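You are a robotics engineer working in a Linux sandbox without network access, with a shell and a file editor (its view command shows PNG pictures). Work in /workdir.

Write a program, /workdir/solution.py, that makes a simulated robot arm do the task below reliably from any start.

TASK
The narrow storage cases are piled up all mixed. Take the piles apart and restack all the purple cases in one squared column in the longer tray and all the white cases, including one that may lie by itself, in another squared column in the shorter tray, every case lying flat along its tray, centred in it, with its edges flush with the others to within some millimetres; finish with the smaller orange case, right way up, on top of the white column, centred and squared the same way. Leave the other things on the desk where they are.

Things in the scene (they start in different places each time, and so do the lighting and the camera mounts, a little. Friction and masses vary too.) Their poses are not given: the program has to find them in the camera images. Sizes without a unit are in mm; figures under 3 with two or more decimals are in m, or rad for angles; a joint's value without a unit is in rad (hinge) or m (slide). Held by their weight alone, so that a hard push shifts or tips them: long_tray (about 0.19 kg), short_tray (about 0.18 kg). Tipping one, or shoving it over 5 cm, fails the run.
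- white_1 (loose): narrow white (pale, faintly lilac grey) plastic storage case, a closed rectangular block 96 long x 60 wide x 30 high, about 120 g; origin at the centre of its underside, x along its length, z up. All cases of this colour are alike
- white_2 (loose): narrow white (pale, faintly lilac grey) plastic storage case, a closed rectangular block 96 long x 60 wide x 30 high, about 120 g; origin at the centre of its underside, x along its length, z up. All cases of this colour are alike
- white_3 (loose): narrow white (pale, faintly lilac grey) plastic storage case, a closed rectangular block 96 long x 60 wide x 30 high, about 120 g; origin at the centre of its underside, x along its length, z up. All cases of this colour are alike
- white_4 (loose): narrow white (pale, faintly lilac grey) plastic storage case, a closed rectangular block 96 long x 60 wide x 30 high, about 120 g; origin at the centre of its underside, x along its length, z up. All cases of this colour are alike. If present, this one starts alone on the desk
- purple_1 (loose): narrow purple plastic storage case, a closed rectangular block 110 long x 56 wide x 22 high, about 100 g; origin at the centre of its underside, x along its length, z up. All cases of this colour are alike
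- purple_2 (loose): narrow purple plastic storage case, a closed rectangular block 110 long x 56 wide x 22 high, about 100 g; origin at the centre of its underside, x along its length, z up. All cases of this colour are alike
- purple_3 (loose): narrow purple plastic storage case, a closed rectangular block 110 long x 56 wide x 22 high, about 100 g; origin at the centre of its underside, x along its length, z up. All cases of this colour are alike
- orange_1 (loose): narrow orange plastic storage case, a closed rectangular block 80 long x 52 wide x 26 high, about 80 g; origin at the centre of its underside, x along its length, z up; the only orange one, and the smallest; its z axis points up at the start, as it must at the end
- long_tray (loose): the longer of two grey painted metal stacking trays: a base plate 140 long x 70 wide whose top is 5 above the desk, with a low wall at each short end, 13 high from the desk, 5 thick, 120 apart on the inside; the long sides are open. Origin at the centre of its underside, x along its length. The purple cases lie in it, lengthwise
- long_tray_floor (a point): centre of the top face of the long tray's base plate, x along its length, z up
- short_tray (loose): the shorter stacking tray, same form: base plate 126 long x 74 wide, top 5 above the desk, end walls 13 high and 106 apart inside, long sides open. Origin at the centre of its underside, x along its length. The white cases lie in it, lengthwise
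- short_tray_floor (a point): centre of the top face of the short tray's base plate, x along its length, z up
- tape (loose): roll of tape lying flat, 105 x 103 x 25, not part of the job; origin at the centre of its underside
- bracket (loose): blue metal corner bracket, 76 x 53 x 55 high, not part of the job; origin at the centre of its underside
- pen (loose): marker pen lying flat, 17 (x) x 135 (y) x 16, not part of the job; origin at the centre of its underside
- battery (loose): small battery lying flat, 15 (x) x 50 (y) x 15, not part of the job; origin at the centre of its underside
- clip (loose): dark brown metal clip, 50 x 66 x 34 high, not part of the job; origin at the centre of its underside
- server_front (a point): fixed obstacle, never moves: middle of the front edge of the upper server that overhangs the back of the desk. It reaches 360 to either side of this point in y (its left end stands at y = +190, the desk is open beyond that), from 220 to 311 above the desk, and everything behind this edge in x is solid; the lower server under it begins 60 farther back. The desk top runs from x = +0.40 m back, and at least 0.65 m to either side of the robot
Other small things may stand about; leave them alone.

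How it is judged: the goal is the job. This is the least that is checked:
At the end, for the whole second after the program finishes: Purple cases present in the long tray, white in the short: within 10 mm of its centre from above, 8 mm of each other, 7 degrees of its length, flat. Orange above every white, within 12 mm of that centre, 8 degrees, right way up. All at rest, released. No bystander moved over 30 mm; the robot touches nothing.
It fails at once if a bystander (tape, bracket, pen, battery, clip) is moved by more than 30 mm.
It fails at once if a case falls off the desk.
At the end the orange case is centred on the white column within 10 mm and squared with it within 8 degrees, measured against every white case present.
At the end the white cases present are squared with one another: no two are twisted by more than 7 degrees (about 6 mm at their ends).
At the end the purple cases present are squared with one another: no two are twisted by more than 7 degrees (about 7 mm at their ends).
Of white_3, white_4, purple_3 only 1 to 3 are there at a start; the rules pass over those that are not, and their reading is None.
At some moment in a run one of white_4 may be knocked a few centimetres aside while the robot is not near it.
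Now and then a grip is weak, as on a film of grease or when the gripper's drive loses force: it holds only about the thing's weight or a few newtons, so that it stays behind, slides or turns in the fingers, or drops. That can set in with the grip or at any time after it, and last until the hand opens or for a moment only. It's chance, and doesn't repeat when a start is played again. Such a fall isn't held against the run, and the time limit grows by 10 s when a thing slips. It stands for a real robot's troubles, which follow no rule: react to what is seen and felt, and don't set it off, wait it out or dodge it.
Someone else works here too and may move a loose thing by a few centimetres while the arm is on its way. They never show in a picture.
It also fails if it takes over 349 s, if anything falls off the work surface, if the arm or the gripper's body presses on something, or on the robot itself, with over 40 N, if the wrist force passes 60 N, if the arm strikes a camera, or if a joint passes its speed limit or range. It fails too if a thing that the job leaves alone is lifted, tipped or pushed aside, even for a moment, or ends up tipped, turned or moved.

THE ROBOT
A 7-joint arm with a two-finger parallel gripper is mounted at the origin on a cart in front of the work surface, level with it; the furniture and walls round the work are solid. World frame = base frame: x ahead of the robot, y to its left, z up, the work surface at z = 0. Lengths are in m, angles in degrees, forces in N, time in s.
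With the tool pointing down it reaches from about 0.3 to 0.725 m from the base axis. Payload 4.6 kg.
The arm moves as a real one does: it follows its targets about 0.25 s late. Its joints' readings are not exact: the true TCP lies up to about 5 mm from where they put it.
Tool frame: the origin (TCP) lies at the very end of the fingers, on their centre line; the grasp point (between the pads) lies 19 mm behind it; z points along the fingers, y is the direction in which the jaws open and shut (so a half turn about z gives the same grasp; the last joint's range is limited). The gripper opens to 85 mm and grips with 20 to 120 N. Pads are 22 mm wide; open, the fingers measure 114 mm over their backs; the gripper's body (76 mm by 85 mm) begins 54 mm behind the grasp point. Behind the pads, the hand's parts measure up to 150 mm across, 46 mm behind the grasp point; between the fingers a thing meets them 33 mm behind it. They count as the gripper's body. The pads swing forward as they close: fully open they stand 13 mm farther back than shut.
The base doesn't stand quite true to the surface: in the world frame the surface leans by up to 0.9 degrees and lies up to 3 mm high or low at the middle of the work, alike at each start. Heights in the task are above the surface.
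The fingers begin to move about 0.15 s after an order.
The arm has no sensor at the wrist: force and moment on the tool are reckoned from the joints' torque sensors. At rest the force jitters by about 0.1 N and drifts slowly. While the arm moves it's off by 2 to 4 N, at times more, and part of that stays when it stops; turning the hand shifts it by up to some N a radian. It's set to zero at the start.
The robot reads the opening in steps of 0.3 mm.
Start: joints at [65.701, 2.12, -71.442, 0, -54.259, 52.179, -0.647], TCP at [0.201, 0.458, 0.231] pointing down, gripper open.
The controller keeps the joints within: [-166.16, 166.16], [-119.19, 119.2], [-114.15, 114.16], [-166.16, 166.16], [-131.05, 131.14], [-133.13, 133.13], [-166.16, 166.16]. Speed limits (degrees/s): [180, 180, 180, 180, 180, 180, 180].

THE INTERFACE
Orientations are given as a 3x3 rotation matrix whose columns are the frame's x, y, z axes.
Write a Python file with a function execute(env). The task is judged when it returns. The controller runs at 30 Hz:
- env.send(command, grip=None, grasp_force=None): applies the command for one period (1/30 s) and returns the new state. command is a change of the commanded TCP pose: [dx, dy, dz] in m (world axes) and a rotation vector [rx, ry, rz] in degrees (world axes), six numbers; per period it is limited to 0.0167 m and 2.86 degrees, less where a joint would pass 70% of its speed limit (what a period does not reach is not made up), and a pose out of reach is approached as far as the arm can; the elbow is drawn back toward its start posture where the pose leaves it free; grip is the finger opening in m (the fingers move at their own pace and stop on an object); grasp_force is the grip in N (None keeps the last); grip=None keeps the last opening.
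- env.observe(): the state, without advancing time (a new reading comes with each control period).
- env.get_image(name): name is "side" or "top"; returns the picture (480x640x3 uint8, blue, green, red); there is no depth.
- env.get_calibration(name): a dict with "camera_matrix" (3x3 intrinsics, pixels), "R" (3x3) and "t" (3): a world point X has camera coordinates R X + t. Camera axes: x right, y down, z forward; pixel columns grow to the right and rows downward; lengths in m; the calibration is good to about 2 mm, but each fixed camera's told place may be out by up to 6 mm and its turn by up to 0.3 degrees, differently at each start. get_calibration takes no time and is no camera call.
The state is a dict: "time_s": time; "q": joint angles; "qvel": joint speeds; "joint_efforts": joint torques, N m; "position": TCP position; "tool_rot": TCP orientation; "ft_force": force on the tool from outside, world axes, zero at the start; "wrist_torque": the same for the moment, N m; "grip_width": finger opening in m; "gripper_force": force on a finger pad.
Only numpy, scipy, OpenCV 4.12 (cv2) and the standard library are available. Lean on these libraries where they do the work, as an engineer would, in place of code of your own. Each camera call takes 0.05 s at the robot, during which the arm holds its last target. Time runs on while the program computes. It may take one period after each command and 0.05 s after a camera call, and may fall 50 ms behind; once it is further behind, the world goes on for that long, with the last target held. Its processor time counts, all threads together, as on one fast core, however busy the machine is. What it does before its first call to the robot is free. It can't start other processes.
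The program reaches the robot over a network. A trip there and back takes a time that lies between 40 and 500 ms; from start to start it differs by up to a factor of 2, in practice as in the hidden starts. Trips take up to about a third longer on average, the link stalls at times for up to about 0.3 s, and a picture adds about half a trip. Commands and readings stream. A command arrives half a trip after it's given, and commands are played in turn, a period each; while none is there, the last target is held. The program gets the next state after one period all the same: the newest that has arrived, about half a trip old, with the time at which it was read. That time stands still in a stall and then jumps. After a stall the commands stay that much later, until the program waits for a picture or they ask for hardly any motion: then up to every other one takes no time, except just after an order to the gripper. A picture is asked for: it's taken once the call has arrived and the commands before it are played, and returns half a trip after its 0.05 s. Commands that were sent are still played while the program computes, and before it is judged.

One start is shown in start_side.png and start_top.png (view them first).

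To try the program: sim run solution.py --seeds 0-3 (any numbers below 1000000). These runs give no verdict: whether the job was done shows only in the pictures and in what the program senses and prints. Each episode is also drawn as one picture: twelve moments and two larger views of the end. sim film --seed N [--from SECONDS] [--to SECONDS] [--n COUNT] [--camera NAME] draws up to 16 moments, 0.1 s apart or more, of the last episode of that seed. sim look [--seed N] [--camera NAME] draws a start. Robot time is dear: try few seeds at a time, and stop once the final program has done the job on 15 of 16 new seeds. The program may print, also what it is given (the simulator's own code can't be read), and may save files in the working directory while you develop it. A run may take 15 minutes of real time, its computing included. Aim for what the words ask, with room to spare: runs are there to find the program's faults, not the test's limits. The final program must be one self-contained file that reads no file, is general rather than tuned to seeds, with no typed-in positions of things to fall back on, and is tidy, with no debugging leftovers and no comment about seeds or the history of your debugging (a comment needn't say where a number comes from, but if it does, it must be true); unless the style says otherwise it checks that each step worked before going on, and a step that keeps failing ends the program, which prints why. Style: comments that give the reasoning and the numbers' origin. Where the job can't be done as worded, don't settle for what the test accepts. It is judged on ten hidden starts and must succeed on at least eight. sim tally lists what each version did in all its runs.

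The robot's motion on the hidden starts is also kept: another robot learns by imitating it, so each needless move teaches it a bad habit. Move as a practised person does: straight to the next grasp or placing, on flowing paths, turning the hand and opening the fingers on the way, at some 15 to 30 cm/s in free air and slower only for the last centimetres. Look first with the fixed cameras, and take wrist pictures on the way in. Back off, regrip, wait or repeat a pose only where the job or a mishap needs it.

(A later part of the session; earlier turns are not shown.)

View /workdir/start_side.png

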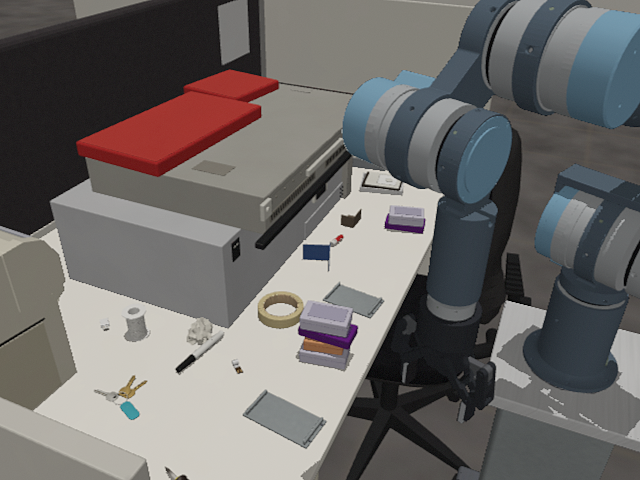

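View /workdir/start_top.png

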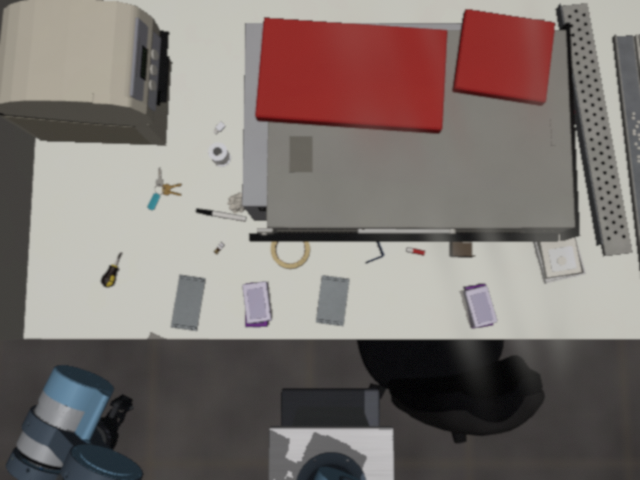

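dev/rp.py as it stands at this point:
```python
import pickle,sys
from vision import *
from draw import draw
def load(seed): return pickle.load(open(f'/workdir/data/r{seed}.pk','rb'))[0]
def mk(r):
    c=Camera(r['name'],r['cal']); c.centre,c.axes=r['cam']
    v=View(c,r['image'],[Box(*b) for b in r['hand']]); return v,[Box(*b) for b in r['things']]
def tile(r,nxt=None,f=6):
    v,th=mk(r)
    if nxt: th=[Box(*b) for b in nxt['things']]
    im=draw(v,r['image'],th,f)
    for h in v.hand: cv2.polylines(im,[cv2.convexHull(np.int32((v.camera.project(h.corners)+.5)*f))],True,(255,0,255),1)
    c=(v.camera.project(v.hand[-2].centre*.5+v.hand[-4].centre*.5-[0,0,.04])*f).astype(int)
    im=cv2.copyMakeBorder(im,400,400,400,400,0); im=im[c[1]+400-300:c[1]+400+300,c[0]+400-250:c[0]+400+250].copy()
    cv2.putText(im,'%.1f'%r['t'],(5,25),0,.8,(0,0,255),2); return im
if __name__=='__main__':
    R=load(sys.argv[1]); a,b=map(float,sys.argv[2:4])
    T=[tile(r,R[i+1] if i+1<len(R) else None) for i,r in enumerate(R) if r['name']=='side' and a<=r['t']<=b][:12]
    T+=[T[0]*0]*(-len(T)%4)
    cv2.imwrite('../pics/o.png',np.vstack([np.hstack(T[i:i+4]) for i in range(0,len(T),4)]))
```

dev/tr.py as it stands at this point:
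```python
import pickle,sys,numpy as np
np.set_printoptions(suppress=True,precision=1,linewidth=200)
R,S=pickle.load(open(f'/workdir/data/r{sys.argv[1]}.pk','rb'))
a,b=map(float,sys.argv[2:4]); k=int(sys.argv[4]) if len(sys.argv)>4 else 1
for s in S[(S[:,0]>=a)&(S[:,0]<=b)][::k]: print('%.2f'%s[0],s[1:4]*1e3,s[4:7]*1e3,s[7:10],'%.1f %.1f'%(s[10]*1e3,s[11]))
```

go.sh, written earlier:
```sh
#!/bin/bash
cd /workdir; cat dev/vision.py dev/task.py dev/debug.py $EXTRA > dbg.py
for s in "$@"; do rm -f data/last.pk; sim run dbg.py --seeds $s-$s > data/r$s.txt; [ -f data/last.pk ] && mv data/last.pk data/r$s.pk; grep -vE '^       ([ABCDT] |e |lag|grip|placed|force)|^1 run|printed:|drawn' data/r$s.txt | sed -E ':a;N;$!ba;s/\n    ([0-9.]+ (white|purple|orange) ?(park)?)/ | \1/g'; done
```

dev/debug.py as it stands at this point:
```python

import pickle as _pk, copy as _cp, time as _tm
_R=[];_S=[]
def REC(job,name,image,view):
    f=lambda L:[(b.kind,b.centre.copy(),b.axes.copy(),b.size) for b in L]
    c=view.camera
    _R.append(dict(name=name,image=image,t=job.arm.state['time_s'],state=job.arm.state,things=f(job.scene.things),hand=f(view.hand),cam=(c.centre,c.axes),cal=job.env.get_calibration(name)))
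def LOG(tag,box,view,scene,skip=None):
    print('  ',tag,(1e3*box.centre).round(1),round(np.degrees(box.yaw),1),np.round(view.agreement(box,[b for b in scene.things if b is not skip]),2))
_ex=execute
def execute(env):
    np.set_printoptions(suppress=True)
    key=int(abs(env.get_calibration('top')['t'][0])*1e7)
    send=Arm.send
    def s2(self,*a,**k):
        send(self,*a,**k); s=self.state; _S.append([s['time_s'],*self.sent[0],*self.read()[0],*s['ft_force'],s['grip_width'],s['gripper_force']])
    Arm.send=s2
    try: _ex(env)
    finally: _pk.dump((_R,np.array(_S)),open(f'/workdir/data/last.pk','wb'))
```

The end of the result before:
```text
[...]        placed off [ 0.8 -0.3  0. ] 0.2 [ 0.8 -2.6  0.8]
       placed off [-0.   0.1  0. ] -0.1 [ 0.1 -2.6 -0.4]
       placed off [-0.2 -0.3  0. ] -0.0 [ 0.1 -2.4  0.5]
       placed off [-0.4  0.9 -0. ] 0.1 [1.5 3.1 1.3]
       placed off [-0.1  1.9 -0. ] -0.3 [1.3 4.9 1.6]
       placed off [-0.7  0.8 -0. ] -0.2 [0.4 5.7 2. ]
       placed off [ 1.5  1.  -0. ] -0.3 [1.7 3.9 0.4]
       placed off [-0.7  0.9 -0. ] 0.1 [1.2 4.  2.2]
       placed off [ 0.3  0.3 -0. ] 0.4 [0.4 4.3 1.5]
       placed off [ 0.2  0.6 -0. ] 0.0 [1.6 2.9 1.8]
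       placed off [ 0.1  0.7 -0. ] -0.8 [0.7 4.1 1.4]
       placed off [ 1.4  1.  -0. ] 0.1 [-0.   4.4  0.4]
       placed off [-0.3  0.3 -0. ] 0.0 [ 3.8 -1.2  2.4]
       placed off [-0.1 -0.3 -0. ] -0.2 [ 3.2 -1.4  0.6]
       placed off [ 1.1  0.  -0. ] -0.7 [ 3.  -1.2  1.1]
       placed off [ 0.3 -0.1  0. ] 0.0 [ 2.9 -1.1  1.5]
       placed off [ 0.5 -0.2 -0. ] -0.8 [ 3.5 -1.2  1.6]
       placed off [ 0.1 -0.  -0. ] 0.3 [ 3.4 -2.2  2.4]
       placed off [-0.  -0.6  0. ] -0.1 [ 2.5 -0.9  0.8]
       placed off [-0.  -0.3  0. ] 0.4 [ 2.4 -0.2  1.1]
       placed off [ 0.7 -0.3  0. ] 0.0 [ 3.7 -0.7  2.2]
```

```bash
cd /workdir/dev; sed -i "s/image=image,/image=cv2.imencode('.png',_crop(image,c))[1],/" debug.py; cat >> debug.py <<'E'
def _crop(im,c):
    o=np.zeros_like(im); o[c.window]=im[c.window]; return o
E
sed -i "s/^def load(seed):.*/def load(seed):\n    R=pickle.load(open(f'\/workdir\/data\/r{seed}.pk','rb'))[0]\n    for r in R:\n        if r['image'].ndim<3: r['image']=cv2.imdecode(r['image'],1)\n    return R/" rp.py
echo "TIME_LIMIT=115" > short.py; EXTRA=dev/short.py ./go.sh 1; python3 rp.py 1 62 92; grep -A3 "27.3 white" ../data/r4.txt
```

View /workdir/pics/o.png

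```text
seed 1: stopped at 46.13 s: the force at the wrist passed 60 N (46.13 s, 2.36 s of it while the program computed)
  peaks (forces smoothed over 0.04 s; joint_speed as a share of its limit): {'wrist_N': 60.28, 'joint_speed': 0.34}; upsets: ['white_4 knocked at 38.8 s']
    [['l', -0.0], ['s', -0.38], ['w', 'o', 'p', 'w', 0.38], ['p', 'w', 'p', 0.2], ['w', -0.19]] | 0.4 white  | 10.7 purple  | 19.0 white  | 27.4 purple 
    32.3 s: the grip feels weak; gripping again
    33.6 s: the grip feels weak; gripping again | 38.0 purple 
    moved ['white'] 236 58
    27.3 white 
       A [ 468.3 -370.9   37. ] -9.9 [0.87 0.71 0.55]
    29.2 s: the white case is not where it was; looking again
    looked [['l', 'p', 'p'], ['s', 'w'], ['w', 'o'], ['p', 'w'], ['w']] missing []
Traceback (most recent call last):
  File "/workdir/dev/rp.py", line 23, in <module>
    T+=[T[0]*0]*(-len(T)%4)
        ~^^^
IndexError: list index out of range
```

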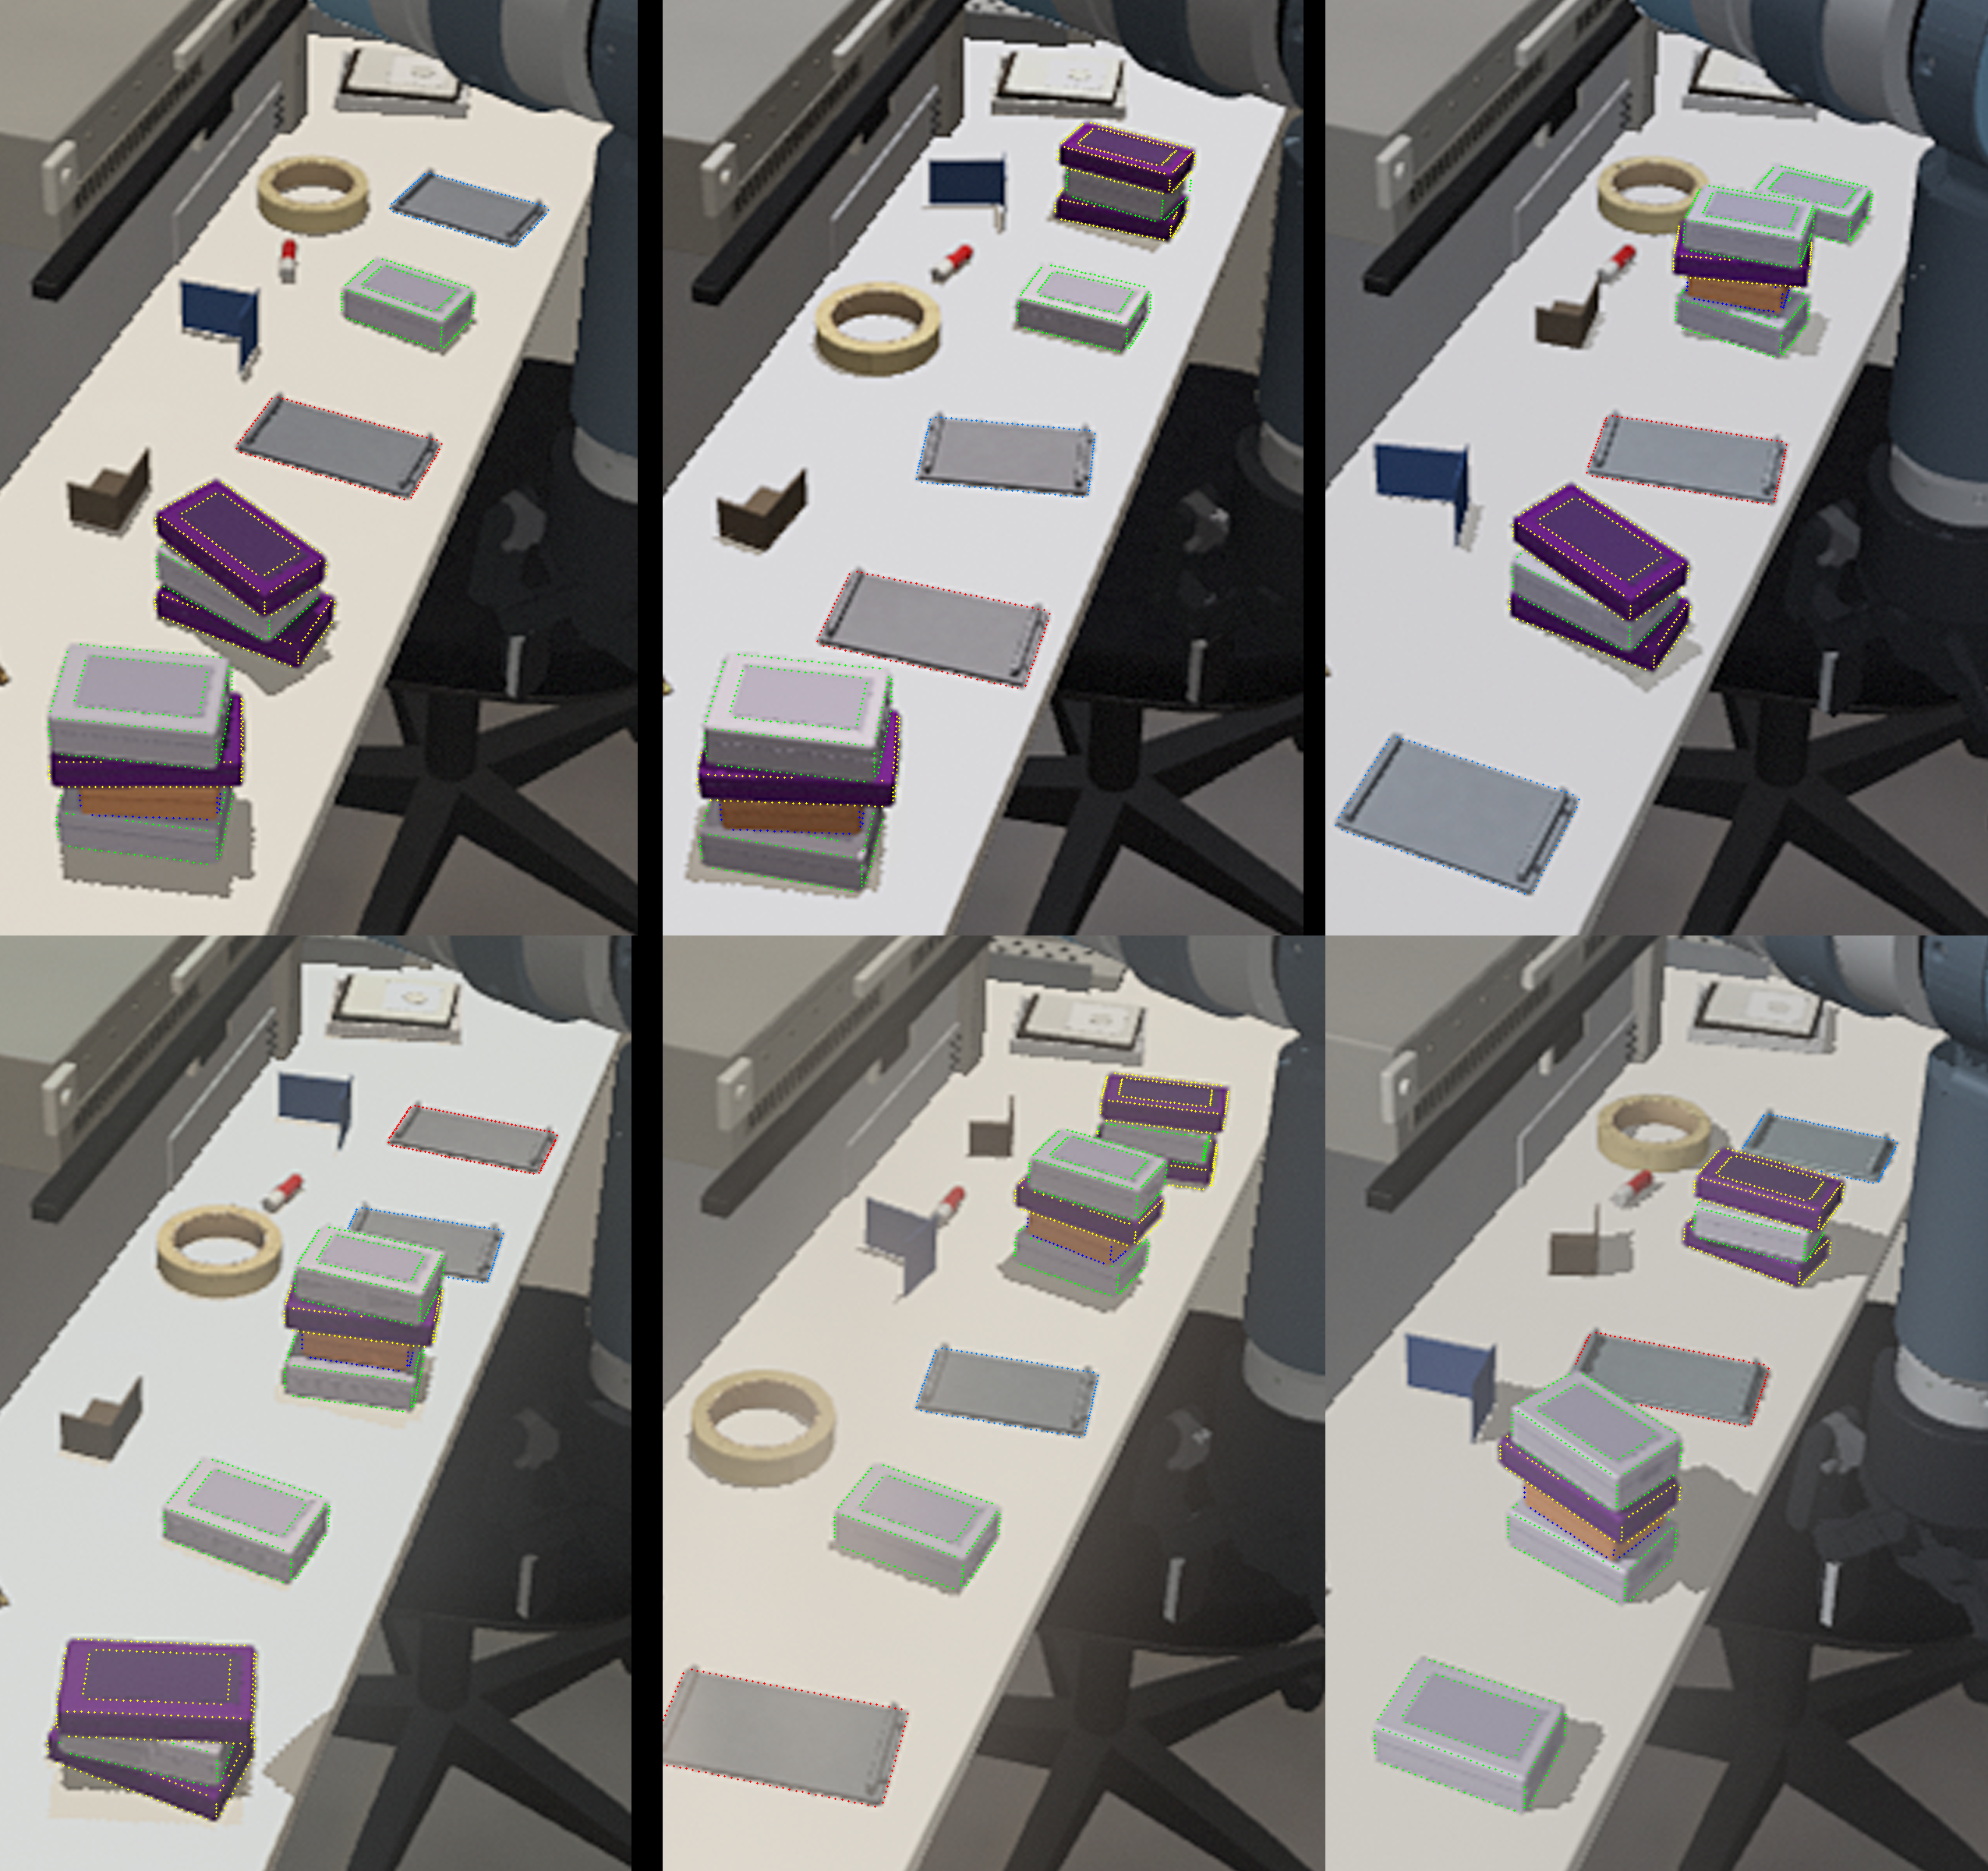

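```bash
cd /workdir/dev; tail -22 ../data/r1.txt; python3 tr.py 1 31 35.2 2 | cut -c1-100; python3 tr.py 1 42 47 3; python3 rp.py 1 33 47; python3 - <<'E'
from rp import *
R=load(4); i=[k for k,r in enumerate(R) if 28.5<r['t']<29.5][0]
R1=cv2.imread('../pics/o.png'); T=np.hstack([tile(R[i]),tile(R[i],R[i+1]),tile(R[i+3]),tile(R[i+3],R[i+4])]); cv2.imwrite('../pics/o.png',np.vstack([R1,T]))
E
```

View /workdir/pics/o.png

```text
    33.6 s: the grip feels weak; gripping again
       force 21.5 [-6.9  0.6  3.8]
       B [473.9 197.   11. ] -7.0 [0.59 0.88 0.97]
       e 2.0 2.2
       lag [0.2 1.5 1.5]
       C [471.1   2.3  58.4] -4.1 [0.64 0.91 0.9 ]
       grip [-0.4  0.  -7.7] [-1.5  0.  -7.1] 0.5
       T [471.9  -0.7   2.5] -4.1 [0.3  0.99 0.88]
       D [471.5   0.9  38. ] -4.2 [0.61 0.93 0.97]
       placed off [-0.4  1.6 -0. ] -0.1 [-4.2  0.7  0.7]
    38.0 purple 
    moved ['white'] 236 58
       A [465.6 376.9  67. ] 21.1 [0.77 0.9  0.98]
       force 20.6 [-5.7 -2.3 16.8]
       B [465.8 377.   67. ] 21.1 [0.64 0.91 0.98]
       e 2.8 3.0
       lag [0.  1.8 1.3]
       C [471.4   2.9  79.3] -4.0 [0.66 0.92 0.94]
       grip [-0.4  0.  -7.4] [-0.9  0.1 -6.1] 0.3
       T [471.9  -0.7   2.5] -4.1 [0.3  0.99 0.89]
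seed 1 drawn, picture: /workdir/pics/film_28_1.png
1 run
31.00 [475.7 194.6  19. ] [476.1 194.2  40.3] [-4.2  0.7  0.6] 85.1 0.0
31.07 [475.7 194.6  13.2] [476.6 194.5  39.6] [-4.4  0.9  0.7] 85.1 0.0
31.13 [475.7 194.6   8.1] [476.8 194.7  37.8] [-4.7  1.1  1.1] 85.1 0.0
31.20 [475.7 194.6   4.7] [476.6 194.8  34.4] [-4.8  1.7  1.5] 85.1 0.0
31.27 [475.7 194.6   3.3] [476.4 194.8  30. ] [-4.7  0.8  1.7] 85.1 0.0
31.33 [475.7 194.6   3. ] [476.2 194.8  24.9] [-5.1  0.2  1. ] 85.1 0.0
31.40 [475.7 194.6   3. ] [476.  194.8  19.7] [-4.6  0.1  1.3] 85.1 0.0
31.47 [475.7 194.6   3. ] [475.9 194.8  14.7] [-4.8  0.1  1.7] 85.1 0.0
31.53 [475.7 194.6   3. ] [475.8 194.7  10.6] [-5.3 -0.3  1. ] 85.1 0.0
31.60 [475.7 194.6   3. ] [475.7 194.7   7.8] [-5.9  0.2  1.5] 85.1 0.0
31.67 [475.7 194.6   3. ] [475.7 194.7   6. ] [-5.8  0.5  1.4] 85.1 0.0
31.72 [475.7 194.6   3. ] [475.8 194.7   5.1] [-6.   0.5  1.4] 85.1 0.0
31.80 [475.7 194.6   3. ] [475.8 194.7   4.2] [-6.2  0.7  1.2] 85.1 0.0
31.86 [475.7 194.6   3. ] [475.8 194.8   3.9] [-6.4  0.6  1.4] 81.7 0.0
31.93 [475.7 194.6   3. ] [475.8 194.8   3.7] [-6.2  0.7  1.2] 72.8 0.0
32.00 [475.7 194.6   3. ] [475.8 194.8   3.5] [-6.1  0.8  1.4] 62.1 0.0
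32.07 [475.7 194.6   3. ] [475.9 194.8   3.5] [-6.4 -0.4 19. ] 55.7 20.4
32.40 [475.7 194.6   3. ] [475.9 194.8   3.3] [-6.2  1.   1.6] 56.0 2.2
32.48 [475.7 194.6   3. ] [475.9 194.8   3.3] [-6.2  1.1  1.7] 56.0 2.1
32.54 [475.7 194.6   3. ] [475.9 194.8   3.3] [-6.2  1.1  1.7] 56.0 2.1
32.59 [475.7 194.6   3. ] [475.9 194.8   3.3] [-6.3  1.1  1.6] 56.0 2.1
32.67 [475.7 194.6   3. ] [475.9 194.8   3.2] [-6.3  0.8  1.7] 59.4 0.0
32.70 [475.7 194.6   3. ] [475.9 194.8   3.2] [-6.4  0.8  1.6] 64.0 0.0
32.80 [475.7 194.6   3. ] [475.9 194.8   3.2] [-6.4  0.9  1.5] 77.7 0.0
32.88 [475.7 194.6   3. ] [475.9 194.8   3.2] [-6.4  0.8  1.6] 84.8 0.0
32.95 [475.7 194.6   3. ] [475.9 194.8   3.2] [-6.4  0.8  1.6] 85.1 0.0
33.02 [475.7 194.6   3. ] [476.  194.8   3.2] [-6.4  0.7  1.6] 85.1 0.0
33.08 [475.7 194.6   3. ] [476.  194.8   3.2] [-6.4  0.8  1.4] 81.7 0.0
33.14 [475.7 194.6   3. ] [475.9 194.8   3.2] [-6.5  0.7  1.4] 72.8 0.0
33.22 [475.7 194.6   3. ] [475.9 194.8   3.2] [-6.4  0.8  1.6] 62.1 0.0
33.27 [475.7 194.6   3. ] [475.9 194.8   3.2] [-6.9  0.3 12. ] 55.7 19.6
33.63 [475.7 194.6   3. ] [475.8 194.7   3.1] [-6.6  0.5  1.7] 56.0 2.5
33.71 [475.7 194.6   3. ] [475.8 194.7   3.1] [-6.3  0.7  1.4] 56.0 2.5
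33.77 [475.7 194.6   3. ] [475.8 194.8   3.1] [-6.3  0.8  1.4] 56.0 2.5
33.83 [475.7 194.6   3. ] [475.8 194.7   3.1] [-6.3  0.8  1.5] 56.0 2.5
33.88 [475.7 194.6   3. ] [475.7 194.7   3.1] [-6.6  0.6  1.5] 59.4 0.0
33.97 [475.7 194.6   3. ] [475.7 194.7   3.1] [-6.5  0.5  1.4] 71.0 0.0
34.02 [475.7 194.6   3. ] [475.7 194.7   3.1] [-6.4  0.5  1.3] 78.9 0.0
34.09 [475.7 194.6   3. ] [475.7 194.7   3.1] [-6.4  0.5  1.5] 84.8 0.0
34.17 [475.7 194.6   3. ] [475.7 194.7   3.1] [-6.4  0.6  1.4] 85.1 0.0
34.22 [475.7 194.6   3. ] [475.7 194.7   3.1] [-6.4  0.6  1.4] 85.1 0.0
34.29 [475.7 194.6   3. ] [475.7 194.7   3.1] [-6.4  0.6  1.3] 83.5 0.0
34.36 [475.7 194.6   3. ] [475.7 194.7   3.1] [-6.5  0.5  1.4] 75.0 0.0
34.41 [475.7 194.6   3. ] [475.7 194.7   3.1] [-6.6  0.6  1.4] 68.2 0.0
34.48 [475.7 194.6   3. ] [475.8 194.7   3.2] [-6.5  0.5  1.4] 58.4 0.0
34.83 [475.7 194.6   3.4] [475.8 194.8   3.3] [-7.   0.4  4. ] 55.4 21.6
34.91 [475.7 194.6   5.6] [475.8 194.8   3.3] [-7.1  0.4  4.5] 55.4 21.6
34.98 [475.7 194.4  11.5] [475.8 194.8   3.3] [-7.1  0.4  4.9] 55.4 21.6
35.04 [475.6 192.7  21.2] [475.8 194.8   3.3] [-6.7  0.6  3.4] 55.4 21.6
35.11 [475.6 187.   32.3] [475.8 194.8   3.4] [-6.6  0.7  0.3] 55.4 21.4
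35.17 [475.5 176.1  43.4] [475.6 194.7   4. ] [-6.4  0.8 -0.1] 55.4 21.4
42.02 [467.1 374.3  59. ] [467.2 374.4  61. ] [-3.   0.2  2.1] 85.1 0.0
42.12 [467.1 374.3  59. ] [467.2 374.4  60.1] [-2.8 -0.2  2.2] 85.1 0.0
42.17 [467.1 374.3  59. ] [467.3 374.5  59.8] [-3.  -0.2  2.2] 78.3 0.0
42.31 [467.1 374.3  59. ] [467.4 374.6  59.5] [-3.  -0.2  2.2] 59.7 0.0
42.68 [467.1 374.3  59.4] [467.5 374.6  59.5] [-6.  -2.5 17. ] 55.7 20.6
42.79 [467.1 374.2  64. ] [467.5 374.7  59.6] [-5.9 -2.2 16.6] 55.7 20.6
42.89 [467.1 372.   75.9] [467.5 374.7  59.6] [-6.  -2.2 16.6] 55.7 20.6
42.99 [467.4 359.3  85.3] [467.5 374.7  59.6] [-3.1 -0.2  5.2] 55.4 20.5
43.09 [467.8 334.6  87.5] [467.1 374.3  61.3] [-3.2  0.1 -0.8] 55.4 21.4
43.17 [468.3 306.7  87.6] [466.6 373.5  66.4] [-3.4  1.3 -1.5] 55.4 21.4
43.29 [468.8 278.8  87.5] [467.8 366.2  77.9] [-3.7  2.4 -1.5] 55.4 21.4
43.37 [469.2 250.8  87.2] [467.9 356.3  82.5] [-2.9  1.8 -0.9] 55.4 21.4
43.48 [469.7 222.8  86.6] [468.8 333.5  86.2] [-0.9  2.  -1.1] 55.4 21.4
43.58 [470.2 194.8  85.8] [469.6 309.1  87.7] [-2.6  2.  -1.7] 55.4 21.4
43.68 [470.7 166.8  85.1] [470.4 282.7  88.2] [-2.3  0.8 -1.4] 55.4 21.4
43.78 [471.2 138.8  84.3] [471.  255.4  88.2] [-2.6  1.8 -1. ] 55.4 21.4
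43.89 [471.7 110.8  83.6] [471.5 225.4  87.7] [-3.4  0.6  0.2] 55.4 21.4
43.98 [472.1  82.9  82.8] [472.  199.8  87.1] [-4.2  1.5  0.5] 55.4 21.4
44.09 [472.6  54.9  82.1] [472.5 169.5  86.3] [-3.9  1.1  0. ] 55.4 21.4
44.20 [473.1  27.4  81.2] [473.  139.3  85.4] [-4.   2.3 -0.6] 55.4 21.4
44.25 [473.5   6.1  78.6] [473.2 125.3  85. ] [-4.5  2.1 -2. ] 55.4 21.4
44.39 [473.6  -1.9  73.7] [473.8  85.8  83.9] [-5.7  2.3  0. ] 55.4 21.4
44.49 [473.6  -2.7  70.9] [474.2  58.2  83. ] [-4.2  1.4 -0.8] 55.4 21.4
44.58 [473.6  -2.7  70.6] [474.4  35.1  81.6] [-4.4  0.7 -2.1] 55.4 21.4
44.69 [473.6  -2.7  70.6] [473.7  15.3  78.5] [-3.9  0.7 -2.1] 55.4 21.4
45.15 [473.6  -2.7  70.5] [473.7  -1.9  71.2] [-4.7  0.6 -0.3] 55.4 21.4
45.26 [473.7  -2.7  69.3] [473.7  -2.2  71. ] [-4.7  0.7  0. ] 55.4 21.4
45.36 [474.   -2.7  64.3] [473.7  -2.3  70.9] [-4.5  0.9 -0. ] 55.4 21.4
45.45 [474.2  -2.7  58.2] [473.7  -2.4  70.8] [-4.4  0.8  0.1] 55.7 6.6
45.53 [474.2  -2.7  55.1] [473.8  -2.4  70.2] [-4.7  0.7 -0. ] 55.1 27.6
45.66 [474.2  -2.7  54. ] [474.1  -2.5  66.9] [-4.9 -0.3  0.3] 55.1 27.6
45.74 [474.2  -2.7  53.8] [474.2  -2.5  63.2] [-4.8 -1.2  0.3] 55.1 27.6
45.84 [474.2  -2.7  53.8] [474.2  -2.6  59.6] [-17.6  -1.8  54.3] 55.1 33.1
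45.95 [474.2  -2.7  53.8] [475.7  -2.6  59.5] [-19.   -0.6  64.8] 55.1 34.1
46.05 [474.2  -2.7  53.8] [476.5  -2.6  58.4] [-15.2   0.5  59. ] 55.1 35.7
```

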